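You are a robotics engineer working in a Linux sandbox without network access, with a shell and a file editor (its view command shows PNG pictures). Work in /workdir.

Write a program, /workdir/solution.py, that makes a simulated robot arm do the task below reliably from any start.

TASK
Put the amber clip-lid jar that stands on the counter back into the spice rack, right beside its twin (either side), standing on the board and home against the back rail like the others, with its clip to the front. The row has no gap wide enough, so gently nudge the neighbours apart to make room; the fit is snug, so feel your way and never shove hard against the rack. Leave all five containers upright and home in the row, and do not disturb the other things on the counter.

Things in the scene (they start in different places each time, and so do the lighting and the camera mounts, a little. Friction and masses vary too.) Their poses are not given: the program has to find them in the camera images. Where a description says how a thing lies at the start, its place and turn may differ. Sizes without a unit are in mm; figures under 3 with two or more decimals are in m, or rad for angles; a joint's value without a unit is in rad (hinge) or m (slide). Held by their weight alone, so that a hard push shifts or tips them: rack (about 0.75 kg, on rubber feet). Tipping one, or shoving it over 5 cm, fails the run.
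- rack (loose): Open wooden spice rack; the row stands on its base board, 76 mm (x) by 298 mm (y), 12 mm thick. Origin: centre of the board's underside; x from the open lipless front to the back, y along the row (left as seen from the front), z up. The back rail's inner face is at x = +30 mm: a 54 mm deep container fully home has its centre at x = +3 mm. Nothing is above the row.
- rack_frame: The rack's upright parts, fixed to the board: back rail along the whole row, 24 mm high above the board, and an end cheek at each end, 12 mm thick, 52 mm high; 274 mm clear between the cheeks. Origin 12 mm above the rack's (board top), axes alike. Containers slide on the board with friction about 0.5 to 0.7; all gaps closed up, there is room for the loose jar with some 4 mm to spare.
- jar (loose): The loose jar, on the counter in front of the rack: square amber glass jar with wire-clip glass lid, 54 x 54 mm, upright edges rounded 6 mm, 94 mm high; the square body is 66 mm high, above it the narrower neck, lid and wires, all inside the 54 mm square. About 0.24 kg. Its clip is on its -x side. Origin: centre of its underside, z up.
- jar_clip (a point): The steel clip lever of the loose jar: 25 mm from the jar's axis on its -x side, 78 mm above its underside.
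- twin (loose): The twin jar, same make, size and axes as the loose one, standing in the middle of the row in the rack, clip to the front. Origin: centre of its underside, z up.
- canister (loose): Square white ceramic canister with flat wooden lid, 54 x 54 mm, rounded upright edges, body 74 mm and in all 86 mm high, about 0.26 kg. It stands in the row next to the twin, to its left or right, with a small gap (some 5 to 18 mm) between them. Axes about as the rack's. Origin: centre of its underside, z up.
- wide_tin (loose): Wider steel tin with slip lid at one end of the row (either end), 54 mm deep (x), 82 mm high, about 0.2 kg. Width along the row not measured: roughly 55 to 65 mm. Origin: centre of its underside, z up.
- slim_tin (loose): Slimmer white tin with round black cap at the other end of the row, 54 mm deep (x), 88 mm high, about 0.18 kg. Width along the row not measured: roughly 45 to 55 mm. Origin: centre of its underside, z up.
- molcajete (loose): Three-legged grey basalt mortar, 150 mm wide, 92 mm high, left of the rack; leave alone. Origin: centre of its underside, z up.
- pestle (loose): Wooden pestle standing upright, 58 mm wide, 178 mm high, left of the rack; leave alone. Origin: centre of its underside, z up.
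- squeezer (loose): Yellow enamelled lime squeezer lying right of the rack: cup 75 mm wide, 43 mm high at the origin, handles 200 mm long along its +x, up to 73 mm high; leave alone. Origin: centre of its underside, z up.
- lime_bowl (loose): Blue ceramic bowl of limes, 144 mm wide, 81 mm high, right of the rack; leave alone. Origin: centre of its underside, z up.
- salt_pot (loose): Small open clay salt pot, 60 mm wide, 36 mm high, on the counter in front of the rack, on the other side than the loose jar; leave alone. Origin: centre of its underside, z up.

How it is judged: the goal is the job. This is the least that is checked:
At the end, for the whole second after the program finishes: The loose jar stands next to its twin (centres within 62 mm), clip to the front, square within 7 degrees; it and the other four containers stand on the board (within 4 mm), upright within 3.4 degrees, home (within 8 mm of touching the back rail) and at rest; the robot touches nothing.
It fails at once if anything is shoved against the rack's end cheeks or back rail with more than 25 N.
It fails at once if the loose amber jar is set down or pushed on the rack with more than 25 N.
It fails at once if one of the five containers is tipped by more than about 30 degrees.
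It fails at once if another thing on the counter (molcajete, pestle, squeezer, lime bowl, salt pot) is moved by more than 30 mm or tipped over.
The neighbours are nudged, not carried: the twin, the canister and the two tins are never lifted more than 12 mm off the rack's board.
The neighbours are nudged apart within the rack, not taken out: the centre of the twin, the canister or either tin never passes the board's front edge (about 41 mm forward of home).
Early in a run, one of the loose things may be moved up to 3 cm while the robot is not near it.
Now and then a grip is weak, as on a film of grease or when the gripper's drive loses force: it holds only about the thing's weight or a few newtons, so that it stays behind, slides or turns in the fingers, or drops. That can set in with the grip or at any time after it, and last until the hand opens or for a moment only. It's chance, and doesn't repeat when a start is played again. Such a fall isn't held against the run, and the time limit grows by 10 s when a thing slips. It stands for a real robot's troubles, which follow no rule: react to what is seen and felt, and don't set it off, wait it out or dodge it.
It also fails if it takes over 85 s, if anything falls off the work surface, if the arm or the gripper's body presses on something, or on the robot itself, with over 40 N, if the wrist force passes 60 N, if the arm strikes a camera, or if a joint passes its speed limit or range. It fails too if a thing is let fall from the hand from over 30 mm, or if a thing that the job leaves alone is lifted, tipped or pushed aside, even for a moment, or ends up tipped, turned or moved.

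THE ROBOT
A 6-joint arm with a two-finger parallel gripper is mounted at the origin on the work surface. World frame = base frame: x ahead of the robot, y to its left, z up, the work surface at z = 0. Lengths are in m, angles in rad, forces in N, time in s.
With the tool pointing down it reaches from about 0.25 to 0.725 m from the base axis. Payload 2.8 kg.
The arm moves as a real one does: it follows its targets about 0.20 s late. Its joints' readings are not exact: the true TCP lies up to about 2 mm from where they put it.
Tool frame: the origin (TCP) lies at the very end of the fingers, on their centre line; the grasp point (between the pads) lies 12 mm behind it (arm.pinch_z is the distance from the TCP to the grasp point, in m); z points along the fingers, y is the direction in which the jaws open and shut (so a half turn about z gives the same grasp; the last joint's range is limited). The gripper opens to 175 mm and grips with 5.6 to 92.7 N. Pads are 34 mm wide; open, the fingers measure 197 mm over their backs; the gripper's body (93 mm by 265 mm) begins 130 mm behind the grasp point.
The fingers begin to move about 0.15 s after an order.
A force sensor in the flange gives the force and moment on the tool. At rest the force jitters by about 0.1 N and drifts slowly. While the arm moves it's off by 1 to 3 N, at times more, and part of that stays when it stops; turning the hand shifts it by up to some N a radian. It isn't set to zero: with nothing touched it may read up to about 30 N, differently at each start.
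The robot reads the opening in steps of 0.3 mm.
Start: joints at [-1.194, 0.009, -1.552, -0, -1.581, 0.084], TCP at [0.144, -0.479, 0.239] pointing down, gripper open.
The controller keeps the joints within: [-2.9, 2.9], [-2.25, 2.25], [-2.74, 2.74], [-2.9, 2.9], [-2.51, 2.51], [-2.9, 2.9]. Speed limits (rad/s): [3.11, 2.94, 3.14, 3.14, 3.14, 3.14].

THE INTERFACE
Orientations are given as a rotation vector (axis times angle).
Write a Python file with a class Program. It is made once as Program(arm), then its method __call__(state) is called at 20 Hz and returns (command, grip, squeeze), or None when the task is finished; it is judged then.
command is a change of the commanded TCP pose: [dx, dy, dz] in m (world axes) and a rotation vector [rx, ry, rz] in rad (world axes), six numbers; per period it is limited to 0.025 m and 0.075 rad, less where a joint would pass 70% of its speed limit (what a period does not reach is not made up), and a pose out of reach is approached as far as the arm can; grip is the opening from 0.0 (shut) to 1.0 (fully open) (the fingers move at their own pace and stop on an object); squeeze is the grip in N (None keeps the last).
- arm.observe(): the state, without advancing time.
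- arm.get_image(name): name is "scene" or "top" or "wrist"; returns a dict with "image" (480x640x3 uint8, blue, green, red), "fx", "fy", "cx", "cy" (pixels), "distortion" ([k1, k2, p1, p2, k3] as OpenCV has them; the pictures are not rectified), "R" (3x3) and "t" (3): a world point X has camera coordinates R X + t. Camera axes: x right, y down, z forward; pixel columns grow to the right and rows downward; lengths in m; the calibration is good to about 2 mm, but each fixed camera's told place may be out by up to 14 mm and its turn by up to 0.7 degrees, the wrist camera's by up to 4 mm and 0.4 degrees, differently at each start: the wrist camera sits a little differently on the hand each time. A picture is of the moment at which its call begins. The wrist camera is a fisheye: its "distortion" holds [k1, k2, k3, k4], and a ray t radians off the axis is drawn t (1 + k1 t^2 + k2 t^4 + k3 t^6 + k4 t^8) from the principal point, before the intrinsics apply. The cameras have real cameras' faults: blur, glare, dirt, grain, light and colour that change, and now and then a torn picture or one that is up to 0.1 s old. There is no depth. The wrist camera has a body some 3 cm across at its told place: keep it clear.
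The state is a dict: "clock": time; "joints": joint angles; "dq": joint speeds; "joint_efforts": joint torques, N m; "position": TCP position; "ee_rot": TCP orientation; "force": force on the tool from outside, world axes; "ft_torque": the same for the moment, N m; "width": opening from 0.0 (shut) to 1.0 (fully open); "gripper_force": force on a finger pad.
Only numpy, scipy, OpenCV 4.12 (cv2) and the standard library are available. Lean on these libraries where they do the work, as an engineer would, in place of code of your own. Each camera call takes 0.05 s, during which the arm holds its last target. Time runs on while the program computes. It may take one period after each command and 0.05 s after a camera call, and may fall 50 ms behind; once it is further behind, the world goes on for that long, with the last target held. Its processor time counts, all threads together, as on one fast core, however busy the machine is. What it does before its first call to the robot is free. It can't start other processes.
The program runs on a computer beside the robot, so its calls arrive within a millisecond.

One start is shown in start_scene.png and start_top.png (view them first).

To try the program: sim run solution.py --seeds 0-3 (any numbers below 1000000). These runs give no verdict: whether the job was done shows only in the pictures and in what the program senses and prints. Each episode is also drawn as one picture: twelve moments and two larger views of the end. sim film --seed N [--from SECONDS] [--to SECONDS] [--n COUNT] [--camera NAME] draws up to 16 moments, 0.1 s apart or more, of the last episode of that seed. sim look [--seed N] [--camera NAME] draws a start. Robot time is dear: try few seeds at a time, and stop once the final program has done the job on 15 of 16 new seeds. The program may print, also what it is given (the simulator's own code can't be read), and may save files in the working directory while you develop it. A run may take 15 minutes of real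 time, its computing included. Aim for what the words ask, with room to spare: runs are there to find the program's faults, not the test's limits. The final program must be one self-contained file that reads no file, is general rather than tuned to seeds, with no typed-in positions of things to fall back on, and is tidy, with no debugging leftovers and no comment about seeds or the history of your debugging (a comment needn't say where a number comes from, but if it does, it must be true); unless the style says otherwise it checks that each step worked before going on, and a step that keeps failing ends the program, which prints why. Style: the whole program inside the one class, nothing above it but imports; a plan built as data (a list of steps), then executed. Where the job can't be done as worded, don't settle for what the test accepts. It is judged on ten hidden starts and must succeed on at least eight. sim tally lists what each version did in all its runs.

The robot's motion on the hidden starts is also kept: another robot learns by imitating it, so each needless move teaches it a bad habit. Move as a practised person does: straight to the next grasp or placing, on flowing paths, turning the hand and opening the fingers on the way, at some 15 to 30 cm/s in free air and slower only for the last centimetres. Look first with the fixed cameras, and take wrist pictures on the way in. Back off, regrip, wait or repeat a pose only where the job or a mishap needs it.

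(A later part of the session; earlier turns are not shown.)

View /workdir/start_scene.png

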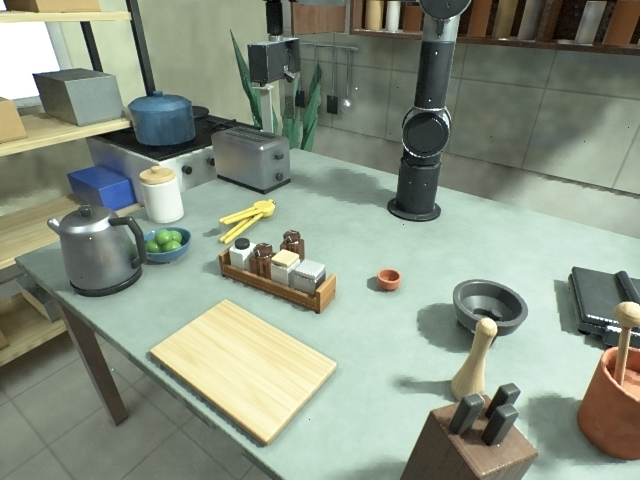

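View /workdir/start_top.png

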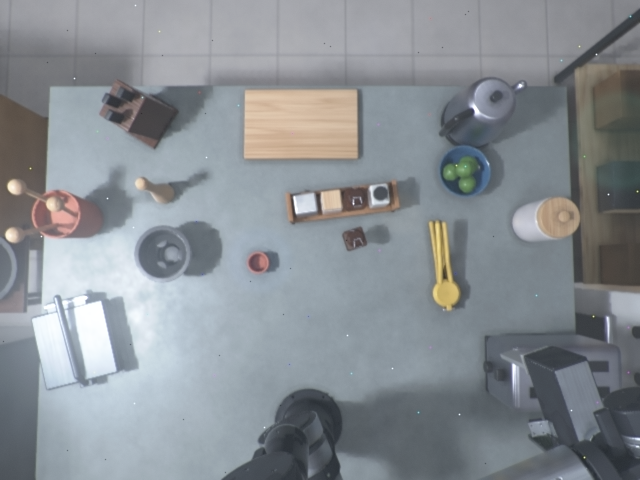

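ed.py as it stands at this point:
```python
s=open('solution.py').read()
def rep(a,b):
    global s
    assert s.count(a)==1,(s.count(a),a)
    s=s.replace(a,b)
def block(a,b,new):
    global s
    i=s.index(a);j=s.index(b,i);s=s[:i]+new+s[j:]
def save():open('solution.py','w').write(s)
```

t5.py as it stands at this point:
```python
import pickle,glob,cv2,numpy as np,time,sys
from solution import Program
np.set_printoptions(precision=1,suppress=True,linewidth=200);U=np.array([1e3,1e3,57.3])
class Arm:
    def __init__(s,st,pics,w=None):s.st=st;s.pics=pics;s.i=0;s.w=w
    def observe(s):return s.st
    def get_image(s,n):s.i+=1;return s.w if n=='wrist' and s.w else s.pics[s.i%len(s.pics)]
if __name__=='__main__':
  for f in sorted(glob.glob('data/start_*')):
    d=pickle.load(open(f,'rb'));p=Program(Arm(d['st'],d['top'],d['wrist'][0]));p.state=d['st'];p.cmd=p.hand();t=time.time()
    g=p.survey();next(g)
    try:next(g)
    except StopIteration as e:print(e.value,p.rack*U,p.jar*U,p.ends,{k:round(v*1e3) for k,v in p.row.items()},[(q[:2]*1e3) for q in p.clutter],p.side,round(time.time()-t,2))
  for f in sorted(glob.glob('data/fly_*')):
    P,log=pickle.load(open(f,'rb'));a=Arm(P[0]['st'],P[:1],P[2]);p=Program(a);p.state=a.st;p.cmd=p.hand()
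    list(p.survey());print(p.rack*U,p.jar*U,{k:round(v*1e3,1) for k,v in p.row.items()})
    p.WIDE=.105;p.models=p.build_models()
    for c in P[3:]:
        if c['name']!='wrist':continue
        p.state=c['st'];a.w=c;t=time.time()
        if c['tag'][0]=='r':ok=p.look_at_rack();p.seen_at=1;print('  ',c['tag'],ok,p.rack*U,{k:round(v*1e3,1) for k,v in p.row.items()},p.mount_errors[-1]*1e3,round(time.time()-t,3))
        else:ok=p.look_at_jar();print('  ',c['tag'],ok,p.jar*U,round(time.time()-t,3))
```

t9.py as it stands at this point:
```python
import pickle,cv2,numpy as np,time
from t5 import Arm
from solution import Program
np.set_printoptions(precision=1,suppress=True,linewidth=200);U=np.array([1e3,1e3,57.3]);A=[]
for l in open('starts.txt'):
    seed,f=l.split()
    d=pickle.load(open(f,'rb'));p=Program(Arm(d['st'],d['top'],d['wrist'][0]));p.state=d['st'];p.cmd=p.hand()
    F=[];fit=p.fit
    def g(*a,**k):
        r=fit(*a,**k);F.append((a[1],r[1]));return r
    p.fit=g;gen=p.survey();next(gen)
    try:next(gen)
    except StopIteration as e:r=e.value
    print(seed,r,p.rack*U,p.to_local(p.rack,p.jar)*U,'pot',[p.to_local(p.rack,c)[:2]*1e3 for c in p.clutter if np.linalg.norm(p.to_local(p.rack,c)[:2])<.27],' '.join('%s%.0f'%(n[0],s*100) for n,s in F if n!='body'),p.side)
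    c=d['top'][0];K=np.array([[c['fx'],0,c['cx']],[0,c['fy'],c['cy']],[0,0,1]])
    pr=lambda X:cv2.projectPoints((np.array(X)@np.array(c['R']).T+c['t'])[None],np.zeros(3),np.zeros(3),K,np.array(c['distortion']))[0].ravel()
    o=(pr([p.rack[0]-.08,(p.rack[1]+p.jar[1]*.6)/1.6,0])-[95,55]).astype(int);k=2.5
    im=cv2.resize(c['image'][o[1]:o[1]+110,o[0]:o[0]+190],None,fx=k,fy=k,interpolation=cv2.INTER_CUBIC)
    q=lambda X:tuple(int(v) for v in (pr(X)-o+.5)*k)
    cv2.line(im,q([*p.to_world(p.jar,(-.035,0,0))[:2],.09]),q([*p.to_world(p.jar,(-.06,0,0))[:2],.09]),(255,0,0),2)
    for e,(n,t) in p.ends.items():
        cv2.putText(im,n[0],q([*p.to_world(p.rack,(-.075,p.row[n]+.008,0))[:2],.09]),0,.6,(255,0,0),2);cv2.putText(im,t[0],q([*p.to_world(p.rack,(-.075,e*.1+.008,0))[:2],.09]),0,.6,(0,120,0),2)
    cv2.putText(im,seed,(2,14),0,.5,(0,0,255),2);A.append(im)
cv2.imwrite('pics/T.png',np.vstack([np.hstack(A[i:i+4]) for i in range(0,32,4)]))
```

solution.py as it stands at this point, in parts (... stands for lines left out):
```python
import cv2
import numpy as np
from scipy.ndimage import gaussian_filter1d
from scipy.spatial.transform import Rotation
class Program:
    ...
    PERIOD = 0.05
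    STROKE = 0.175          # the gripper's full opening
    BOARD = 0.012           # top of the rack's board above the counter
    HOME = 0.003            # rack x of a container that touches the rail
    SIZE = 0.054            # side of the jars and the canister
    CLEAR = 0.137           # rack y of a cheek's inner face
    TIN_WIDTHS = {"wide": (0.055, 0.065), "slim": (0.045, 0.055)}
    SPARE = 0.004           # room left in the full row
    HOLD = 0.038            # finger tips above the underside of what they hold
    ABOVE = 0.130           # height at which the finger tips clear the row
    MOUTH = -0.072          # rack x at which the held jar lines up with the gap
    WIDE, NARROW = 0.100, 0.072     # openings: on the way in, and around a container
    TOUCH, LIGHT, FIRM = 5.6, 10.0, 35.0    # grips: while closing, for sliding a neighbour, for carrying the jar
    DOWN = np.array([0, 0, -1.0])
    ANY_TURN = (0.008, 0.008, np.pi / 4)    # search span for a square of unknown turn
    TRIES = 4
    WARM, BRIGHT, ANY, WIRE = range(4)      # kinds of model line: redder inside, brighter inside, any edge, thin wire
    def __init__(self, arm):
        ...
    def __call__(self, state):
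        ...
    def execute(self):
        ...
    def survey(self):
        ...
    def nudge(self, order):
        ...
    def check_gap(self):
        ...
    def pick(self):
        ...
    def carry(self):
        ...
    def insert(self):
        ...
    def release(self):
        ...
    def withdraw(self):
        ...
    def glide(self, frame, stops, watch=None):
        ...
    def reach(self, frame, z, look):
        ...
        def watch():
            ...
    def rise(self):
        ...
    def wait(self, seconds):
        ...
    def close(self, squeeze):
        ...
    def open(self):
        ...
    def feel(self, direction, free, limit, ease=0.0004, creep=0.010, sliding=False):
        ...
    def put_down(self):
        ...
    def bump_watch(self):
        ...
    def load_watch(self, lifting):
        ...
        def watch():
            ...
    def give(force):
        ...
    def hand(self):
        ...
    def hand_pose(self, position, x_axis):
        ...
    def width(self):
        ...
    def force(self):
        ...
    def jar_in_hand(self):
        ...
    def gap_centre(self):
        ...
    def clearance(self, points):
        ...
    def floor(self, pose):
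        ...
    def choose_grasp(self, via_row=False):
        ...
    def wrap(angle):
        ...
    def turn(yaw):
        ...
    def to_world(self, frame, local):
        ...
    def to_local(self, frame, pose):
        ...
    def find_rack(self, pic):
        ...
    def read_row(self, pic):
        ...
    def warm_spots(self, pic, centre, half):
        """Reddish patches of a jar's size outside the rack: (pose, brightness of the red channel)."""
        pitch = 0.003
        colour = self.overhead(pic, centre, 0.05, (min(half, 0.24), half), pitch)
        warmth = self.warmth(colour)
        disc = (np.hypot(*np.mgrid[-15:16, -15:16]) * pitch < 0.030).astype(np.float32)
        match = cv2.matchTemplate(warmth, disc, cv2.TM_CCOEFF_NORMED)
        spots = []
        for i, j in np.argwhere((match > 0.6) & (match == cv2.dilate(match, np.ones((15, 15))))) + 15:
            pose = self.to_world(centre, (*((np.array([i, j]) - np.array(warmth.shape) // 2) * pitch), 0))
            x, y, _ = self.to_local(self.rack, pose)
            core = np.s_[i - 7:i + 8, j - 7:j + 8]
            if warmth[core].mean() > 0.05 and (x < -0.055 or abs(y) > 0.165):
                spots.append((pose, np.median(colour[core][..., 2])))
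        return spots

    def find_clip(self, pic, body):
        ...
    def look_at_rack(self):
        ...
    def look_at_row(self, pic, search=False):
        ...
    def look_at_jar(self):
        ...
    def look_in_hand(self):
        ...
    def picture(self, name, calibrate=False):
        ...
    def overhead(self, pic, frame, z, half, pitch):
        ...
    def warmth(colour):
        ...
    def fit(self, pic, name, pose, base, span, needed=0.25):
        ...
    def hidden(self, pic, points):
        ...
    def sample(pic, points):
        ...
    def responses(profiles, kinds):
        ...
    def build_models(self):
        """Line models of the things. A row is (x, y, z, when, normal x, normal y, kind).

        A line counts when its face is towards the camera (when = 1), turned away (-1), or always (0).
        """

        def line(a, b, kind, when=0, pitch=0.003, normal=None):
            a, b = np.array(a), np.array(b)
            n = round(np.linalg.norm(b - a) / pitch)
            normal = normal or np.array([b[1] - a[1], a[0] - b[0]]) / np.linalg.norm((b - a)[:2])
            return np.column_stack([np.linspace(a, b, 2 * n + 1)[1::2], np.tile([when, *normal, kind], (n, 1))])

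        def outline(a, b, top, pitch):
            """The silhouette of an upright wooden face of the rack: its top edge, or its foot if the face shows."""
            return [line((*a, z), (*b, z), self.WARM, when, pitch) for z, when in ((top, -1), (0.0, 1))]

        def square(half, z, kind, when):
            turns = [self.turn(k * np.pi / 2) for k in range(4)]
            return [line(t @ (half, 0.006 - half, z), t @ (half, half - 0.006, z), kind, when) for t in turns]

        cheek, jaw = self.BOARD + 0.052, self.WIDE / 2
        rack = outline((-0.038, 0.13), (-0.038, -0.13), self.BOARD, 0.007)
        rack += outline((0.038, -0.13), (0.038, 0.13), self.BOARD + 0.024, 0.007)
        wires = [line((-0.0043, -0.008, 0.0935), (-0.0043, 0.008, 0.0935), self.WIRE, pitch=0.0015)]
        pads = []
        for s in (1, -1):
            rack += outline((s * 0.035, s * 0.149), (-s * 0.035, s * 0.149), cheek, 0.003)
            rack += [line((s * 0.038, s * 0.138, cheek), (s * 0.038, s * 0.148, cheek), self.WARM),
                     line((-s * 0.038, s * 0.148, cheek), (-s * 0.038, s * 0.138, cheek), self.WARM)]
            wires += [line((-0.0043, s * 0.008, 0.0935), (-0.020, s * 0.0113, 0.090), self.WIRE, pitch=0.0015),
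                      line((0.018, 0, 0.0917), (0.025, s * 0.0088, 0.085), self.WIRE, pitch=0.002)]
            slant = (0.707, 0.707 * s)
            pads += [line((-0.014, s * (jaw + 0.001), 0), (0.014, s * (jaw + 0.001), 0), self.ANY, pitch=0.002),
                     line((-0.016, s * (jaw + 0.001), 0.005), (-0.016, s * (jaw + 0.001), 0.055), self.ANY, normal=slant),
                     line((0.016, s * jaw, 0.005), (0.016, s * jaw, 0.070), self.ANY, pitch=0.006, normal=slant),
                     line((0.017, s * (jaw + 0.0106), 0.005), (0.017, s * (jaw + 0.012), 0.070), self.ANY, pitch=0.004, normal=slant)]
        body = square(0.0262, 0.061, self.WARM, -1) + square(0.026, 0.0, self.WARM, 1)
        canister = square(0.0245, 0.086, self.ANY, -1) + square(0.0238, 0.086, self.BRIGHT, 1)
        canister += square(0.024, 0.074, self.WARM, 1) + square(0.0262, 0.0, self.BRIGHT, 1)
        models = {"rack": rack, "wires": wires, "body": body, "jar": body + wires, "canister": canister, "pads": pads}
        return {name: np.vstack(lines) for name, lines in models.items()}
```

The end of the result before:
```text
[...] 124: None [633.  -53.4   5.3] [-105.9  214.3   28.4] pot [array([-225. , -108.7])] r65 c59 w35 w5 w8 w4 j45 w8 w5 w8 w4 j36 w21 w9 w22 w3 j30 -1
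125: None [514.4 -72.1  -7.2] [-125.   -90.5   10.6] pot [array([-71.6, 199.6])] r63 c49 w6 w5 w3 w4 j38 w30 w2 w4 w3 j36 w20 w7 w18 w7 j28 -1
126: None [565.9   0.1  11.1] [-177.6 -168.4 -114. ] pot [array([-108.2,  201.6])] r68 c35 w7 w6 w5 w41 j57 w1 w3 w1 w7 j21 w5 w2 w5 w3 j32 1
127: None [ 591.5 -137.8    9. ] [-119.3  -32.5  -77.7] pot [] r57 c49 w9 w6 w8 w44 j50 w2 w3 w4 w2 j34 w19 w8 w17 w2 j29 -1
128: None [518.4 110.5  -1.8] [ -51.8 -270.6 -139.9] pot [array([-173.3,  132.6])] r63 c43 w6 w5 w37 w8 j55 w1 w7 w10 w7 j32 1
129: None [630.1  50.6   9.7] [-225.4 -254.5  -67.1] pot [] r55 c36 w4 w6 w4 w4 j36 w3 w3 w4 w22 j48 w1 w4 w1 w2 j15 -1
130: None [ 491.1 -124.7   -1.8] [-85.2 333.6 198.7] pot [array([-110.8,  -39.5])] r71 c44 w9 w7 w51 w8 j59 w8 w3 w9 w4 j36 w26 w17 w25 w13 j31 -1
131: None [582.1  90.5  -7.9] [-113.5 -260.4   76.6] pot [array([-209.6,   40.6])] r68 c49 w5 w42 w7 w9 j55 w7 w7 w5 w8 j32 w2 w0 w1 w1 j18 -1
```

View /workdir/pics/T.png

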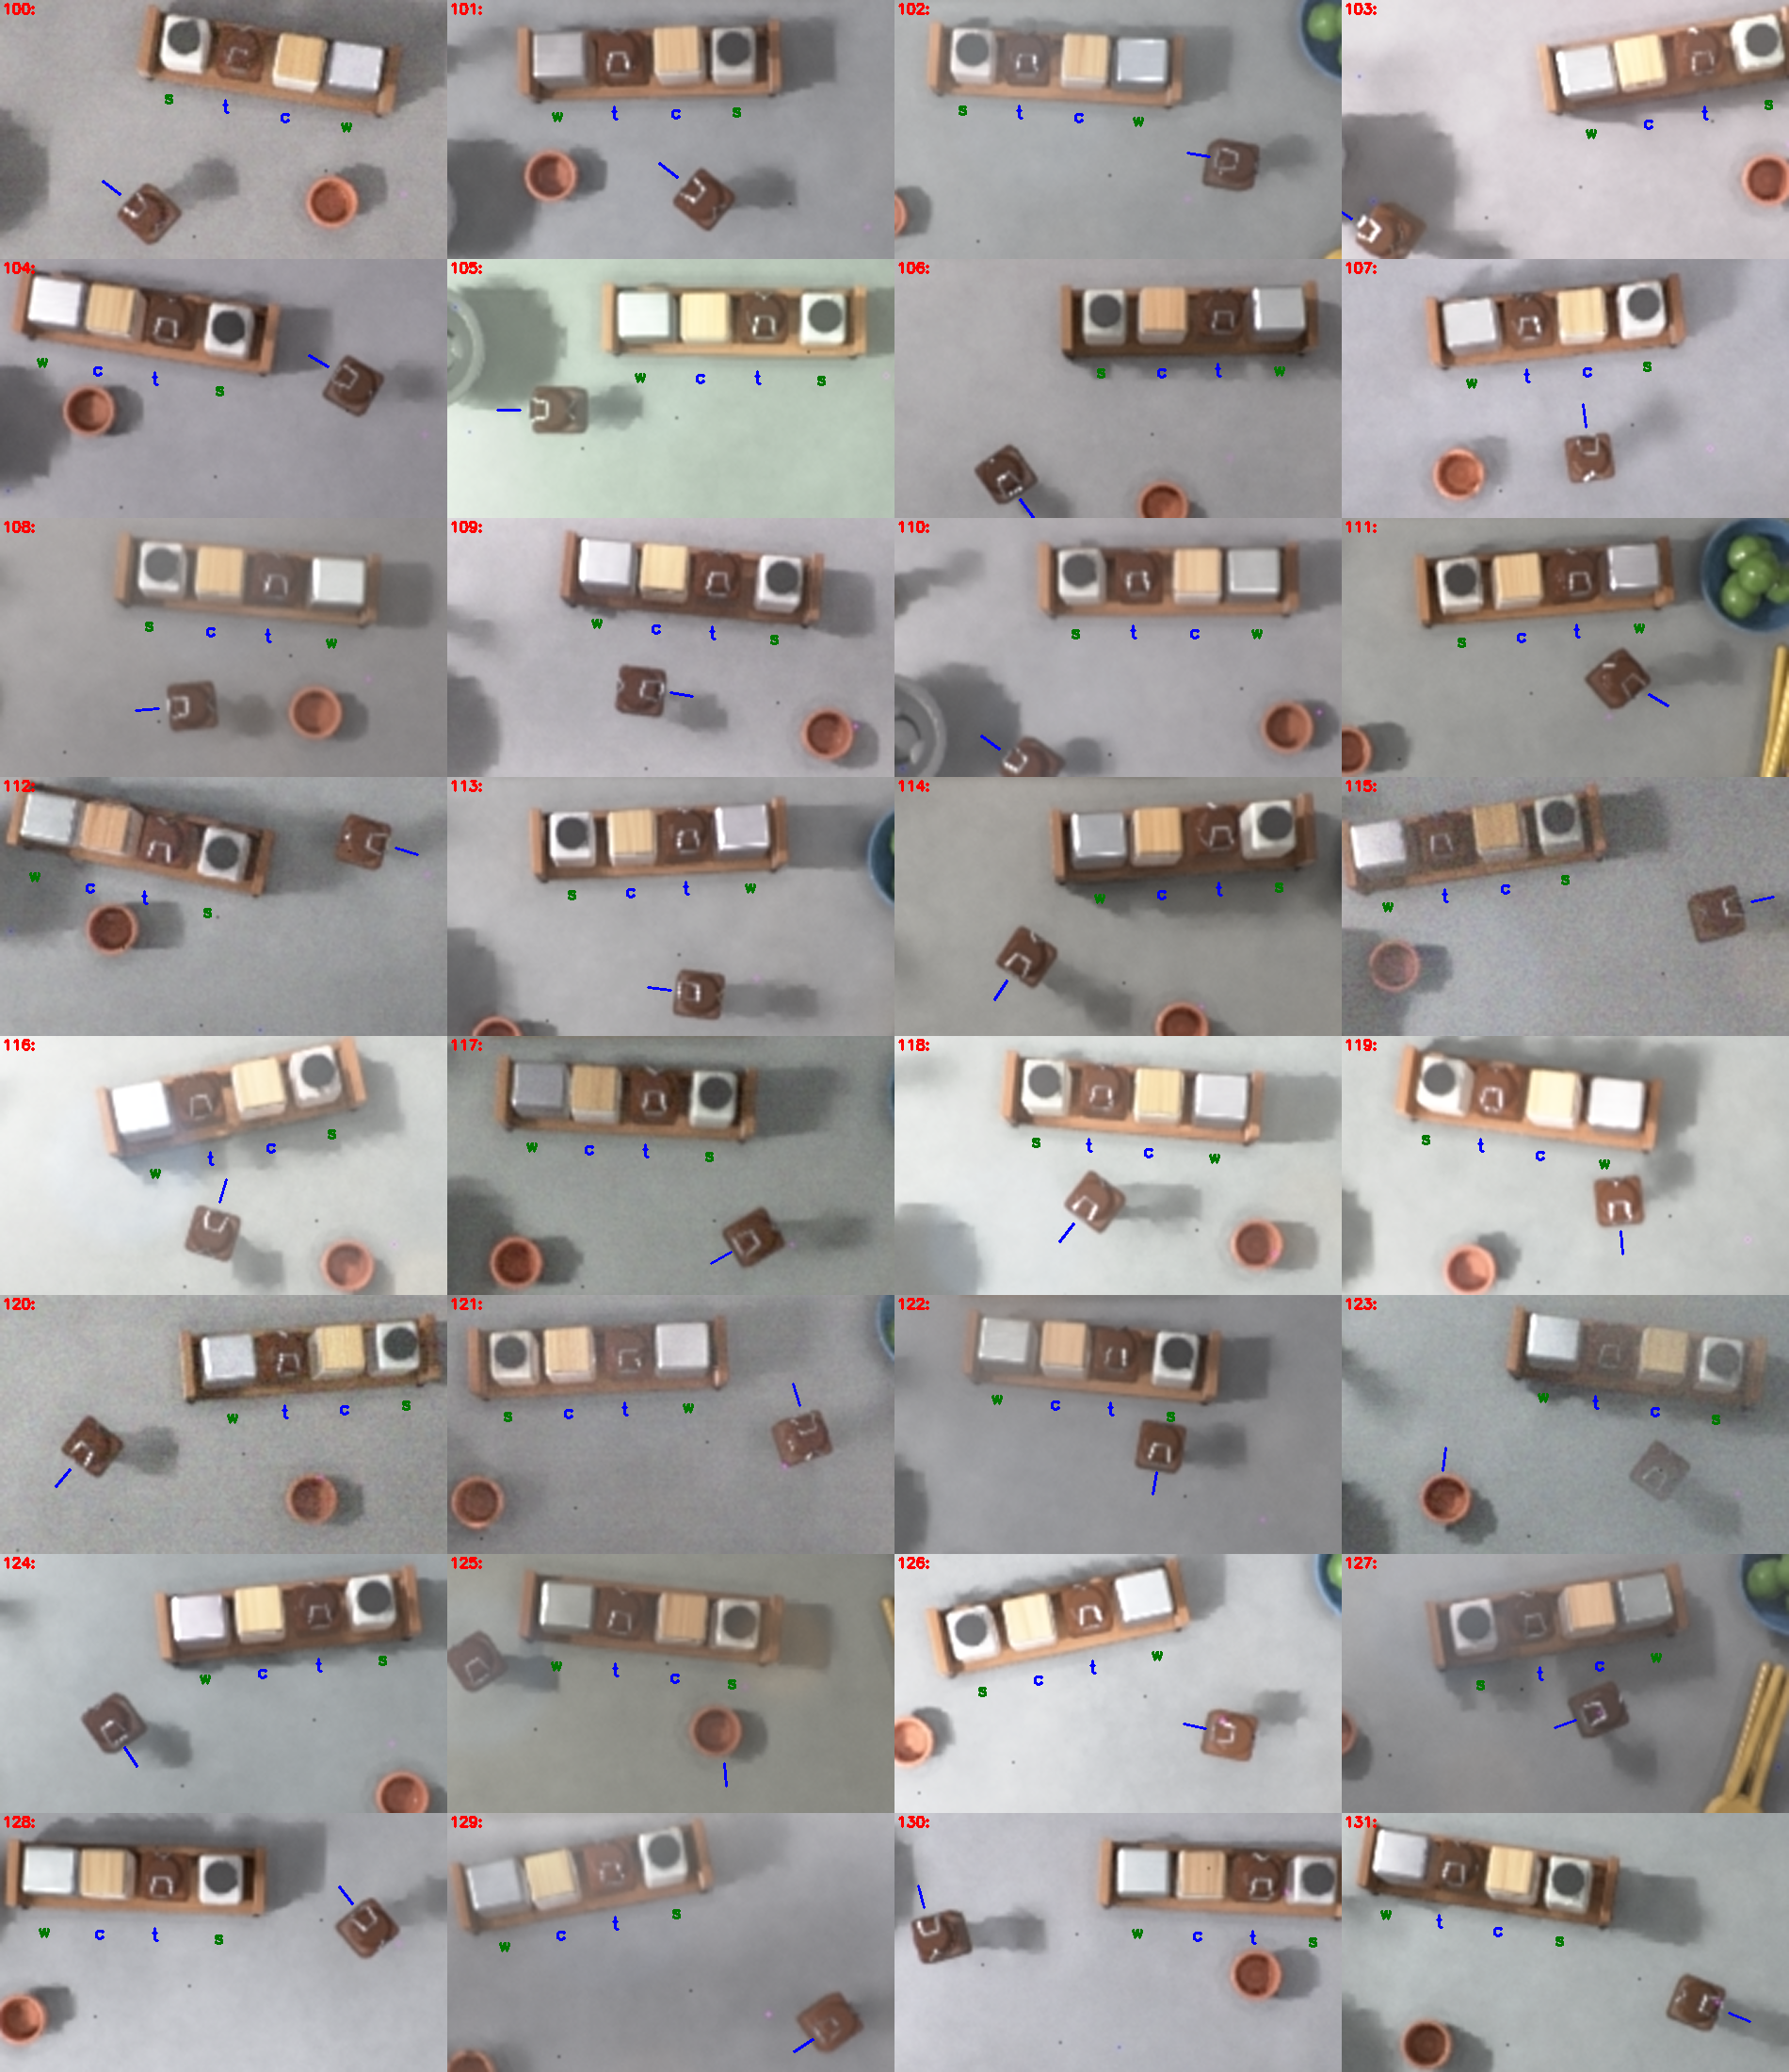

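```bash
cd /workdir; python3 - <<'E'
from ed import *
rep("""        models = {"rack": rack,""","""        rim = [self.turn(angle) @ (0.030, 0, 0.034) for angle in np.linspace(0, 2 * np.pi, 25)]
        pot = [line(a, b, self.WARM, pitch=0.004) for a, b in zip(rim, rim[1:])]
        models = {"pot": pot, "rack": rack,""")
rep("match > 0.6)","match > 0.55)")
rep("warmth[core].mean() > 0.05","warmth[core].mean() > 0.025")
save()
E
cat > t10.py <<'E'
import pickle,cv2,numpy as np,glob
from t5 import Arm
from solution import Program
for l in list(open('starts.txt'))+['x '+f for f in glob.glob('data/start_166[36]????.pkl')]:
    seed,f=l.split()
    d=pickle.load(open(f,'rb'));p=Program(Arm(d['st'],d['top'],d['wrist'][0]));p.state=d['st'];p.cmd=p.hand()
    fr=[p.picture('top') for _ in range(3)];pic=dict(fr[0],image=np.median([f['image'] for f in fr],0));p.rack=p.find_rack(pic);o=[]
    for pose,light in sorted(p.warm_spots(pic,np.r_[p.rack[0]-.1,p.rack[1],0],.45),key=lambda s:s[1]):
        b,s=p.fit(pic,'body',pose,0,p.ANY_TURN);c=p.fit(pic,'pot',pose,0,(.008,.008,0))[1];j=p.find_clip(pic,b)[1]
        o.append('[l%4.0f b%2.0f c%2.0f j%2.0f =%3.0f]'%(light*100,s*100,c*100,j*100,100*(j+s-c)))
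    print(seed,*o)
E
python3 t10.py
```

```text
100: [l -37 b59 c51 j51 = 59] [l -12 b65 c69 j38 = 35] [l  21 b38 c49 j28 = 17] [l  24 b31 c40 j23 = 15] [l  32 b37 c30 j17 = 23]
101: [l -40 b71 c51 j62 = 82] [l -19 b61 c72 j36 = 25] [l -13 b38 c53 j22 =  7]
102: [l -47 b63 c51 j51 = 64] [l -19 b40 c54 j24 = 10] [l -15 b62 c73 j36 = 25] [l  28 b47 c39 j25 = 32]
103: [l -46 b65 c50 j56 = 71] [l -33 b59 c66 j34 = 28] [l  14 b34 c38 j27 = 22] [l  17 b45 c38 j27 = 33]
104: [l -55 b62 c51 j54 = 64] [l -22 b35 c52 j21 =  4] [l -19 b58 c68 j31 = 21]
105: [l -35 b53 c41 j50 = 63] [l -25 b65 c71 j37 = 31] [l  25 b39 c35 j21 = 25]
106: [l -56 b54 c48 j48 = 54] [l -14 b66 c67 j37 = 36] [l  14 b39 c50 j30 = 19] [l  28 b47 c42 j28 = 33]
107: [l -35 b64 c50 j57 = 70] [l  -7 b61 c65 j34 = 30] [l  10 b26 c36 j23 = 13] [l  16 b39 c46 j29 = 21] [l  23 b48 c35 j25 = 38]
108: [l -34 b59 c44 j51 = 67] [l -15 b31 c50 j19 = -1] [l  -6 b67 c73 j37 = 31] [l  29 b41 c36 j23 = 28]
109: [l -55 b59 c48 j45 = 56] [l -34 b61 c71 j37 = 28] [l -15 b35 c50 j21 =  6] [l   6 b36 c47 j29 = 18]
110: [l -41 b57 c50 j49 = 56] [l -22 b63 c70 j36 = 29] [l -15 b37 c49 j20 =  7] [l  16 b36 c44 j30 = 22] [l  19 b23 c34 j18 =  8] [l  25 b42 c41 j23 = 24]
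111: [l -42 b52 c57 j38 = 33] [l -26 b61 c65 j35 = 31] [l  25 b39 c48 j30 = 21] [l  28 b43 c39 j25 = 29]
112: [l -37 b71 c56 j59 = 73] [l -33 b56 c64 j33 = 24]
113: [l -48 b63 c52 j47 = 59] [l -40 b62 c66 j35 = 31] [l  22 b34 c50 j29 = 14] [l  33 b41 c39 j23 = 25]
114: [l -39 b65 c48 j58 = 74] [l -20 b60 c70 j35 = 26] [l  22 b35 c46 j28 = 17] [l  29 b52 c42 j29 = 39]
115: [l -42 b61 c50 j51 = 62] [l -21 b56 c60 j34 = 30] [l  -8 b26 c44 j16 = -2]
116: [l -40 b57 c44 j48 = 62] [l -27 b65 c71 j37 = 31] [l   4 b29 c36 j24 = 17] [l   5 b22 c32 j18 =  8] [l   6 b19 c27 j12 =  3]
117: [l -42 b70 c59 j54 = 65] [l -28 b35 c53 j23 =  5] [l -25 b62 c66 j36 = 32] [l  24 b36 c46 j29 = 19]
118: [l -42 b67 c74 j38 = 32] [l -33 b65 c50 j53 = 67] [l -12 b26 c45 j16 = -3] [l  13 b36 c41 j25 = 19] [l  14 b25 c32 j20 = 12] [l  18 b35 c38 j16 = 13]
119: [l -28 b71 c57 j57 = 71] [l -12 b30 c49 j17 = -3] [l  -5 b63 c73 j34 = 24]
120: [l -41 b65 c51 j54 = 68] [l -26 b66 c71 j37 = 33] [l  18 b41 c48 j32 = 25] [l  20 b20 c32 j19 =  8] [l  29 b44 c40 j26 = 30]
121: [l -20 b64 c69 j37 = 32] [l -19 b64 c45 j52 = 71] [l   4 b40 c53 j27 = 13] [l  26 b40 c48 j30 = 21] [l  30 b29 c34 j22 = 17] [l  34 b39 c32 j22 = 29]
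122: [l -36 b70 c59 j58 = 69] [l -10 b33 c48 j18 =  3] [l  -9 b62 c74 j35 = 24] [l  26 b41 c47 j31 = 24]
123: [l -21 b34 c50 j21 =  5] [l -20 b22 c26 j17 = 13] [l -19 b61 c70 j34 = 24] [l  21 b38 c43 j29 = 24]
124: [l -39 b55 c48 j45 = 52] [l -13 b65 c74 j36 = 27] [l  29 b38 c48 j30 = 21] [l  34 b39 c40 j23 = 21]
125: [l -20 b68 c72 j38 = 34] [l -18 b42 c34 j36 = 44] [l   8 b37 c44 j28 = 21] [l  17 b49 c37 j29 = 42]
126: [l -32 b73 c62 j57 = 69] [l -21 b36 c56 j21 =  2] [l   5 b58 c70 j32 = 20] [l  14 b34 c42 j24 = 16] [l  19 b37 c33 j22 = 26]
127: [l -34 b55 c46 j50 = 59] [l -20 b63 c71 j34 = 26] [l  17 b37 c44 j29 = 21] [l  25 b46 c40 j25 = 31]
128: [l -48 b65 c53 j55 = 67] [l -29 b59 c71 j32 = 20]
129: [l -35 b64 c72 j36 = 28] [l -34 b73 c59 j48 = 62] [l   1 b24 c47 j15 = -8]
130: [l -41 b64 c50 j59 = 72] [l -30 b62 c68 j36 = 30] [l  20 b36 c46 j31 = 22] [l  22 b41 c41 j22 = 22]
131: [l -52 b68 c53 j55 = 70] [l -52 b54 c66 j32 = 20] [l -19 b33 c50 j18 =  1]
x [l -34 b67 c56 j53 = 64] [l -29 b63 c71 j38 = 30] [l  16 b43 c43 j33 = 33] [l  30 b24 c32 j20 = 11] [l  34 b49 c42 j25 = 32]
x [l -13 b68 c57 j50 = 60] [l  -4 b64 c67 j38 = 34] [l  20 b41 c52 j34 = 23] [l  36 b42 c38 j24 = 28]
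x [l -37 b62 c52 j50 = 60] [l -33 b60 c74 j34 = 21] [l -14 b43 c56 j26 = 13]
x [l-108 b13 c13 j12 = 11] [l -49 b60 c54 j53 = 60] [l -27 b38 c62 j22 = -2] [l -21 b59 c69 j35 = 25]
x [l -51 b58 c50 j49 = 57] [l -21 b65 c75 j36 = 27] [l -13 b28 c45 j15 = -2]
x [l -41 b59 c66 j34 = 27] [l -41 b59 c54 j50 = 55] [l -39 b30 c24 j19 = 25] [l  21 b41 c40 j23 = 24] [l  21 b40 c42 j31 = 29]
x [l -51 b69 c51 j55 = 73] [l -36 b57 c69 j33 = 20] [l  17 b40 c45 j30 = 25]
x [l -48 b69 c53 j56 = 72] [l -33 b64 c72 j37 = 29] [l  21 b38 c40 j28 = 25] [l  24 b28 c37 j22 = 13] [l  24 b27 c34 j22 = 15] [l  33 b43 c39 j23 = 27]
```

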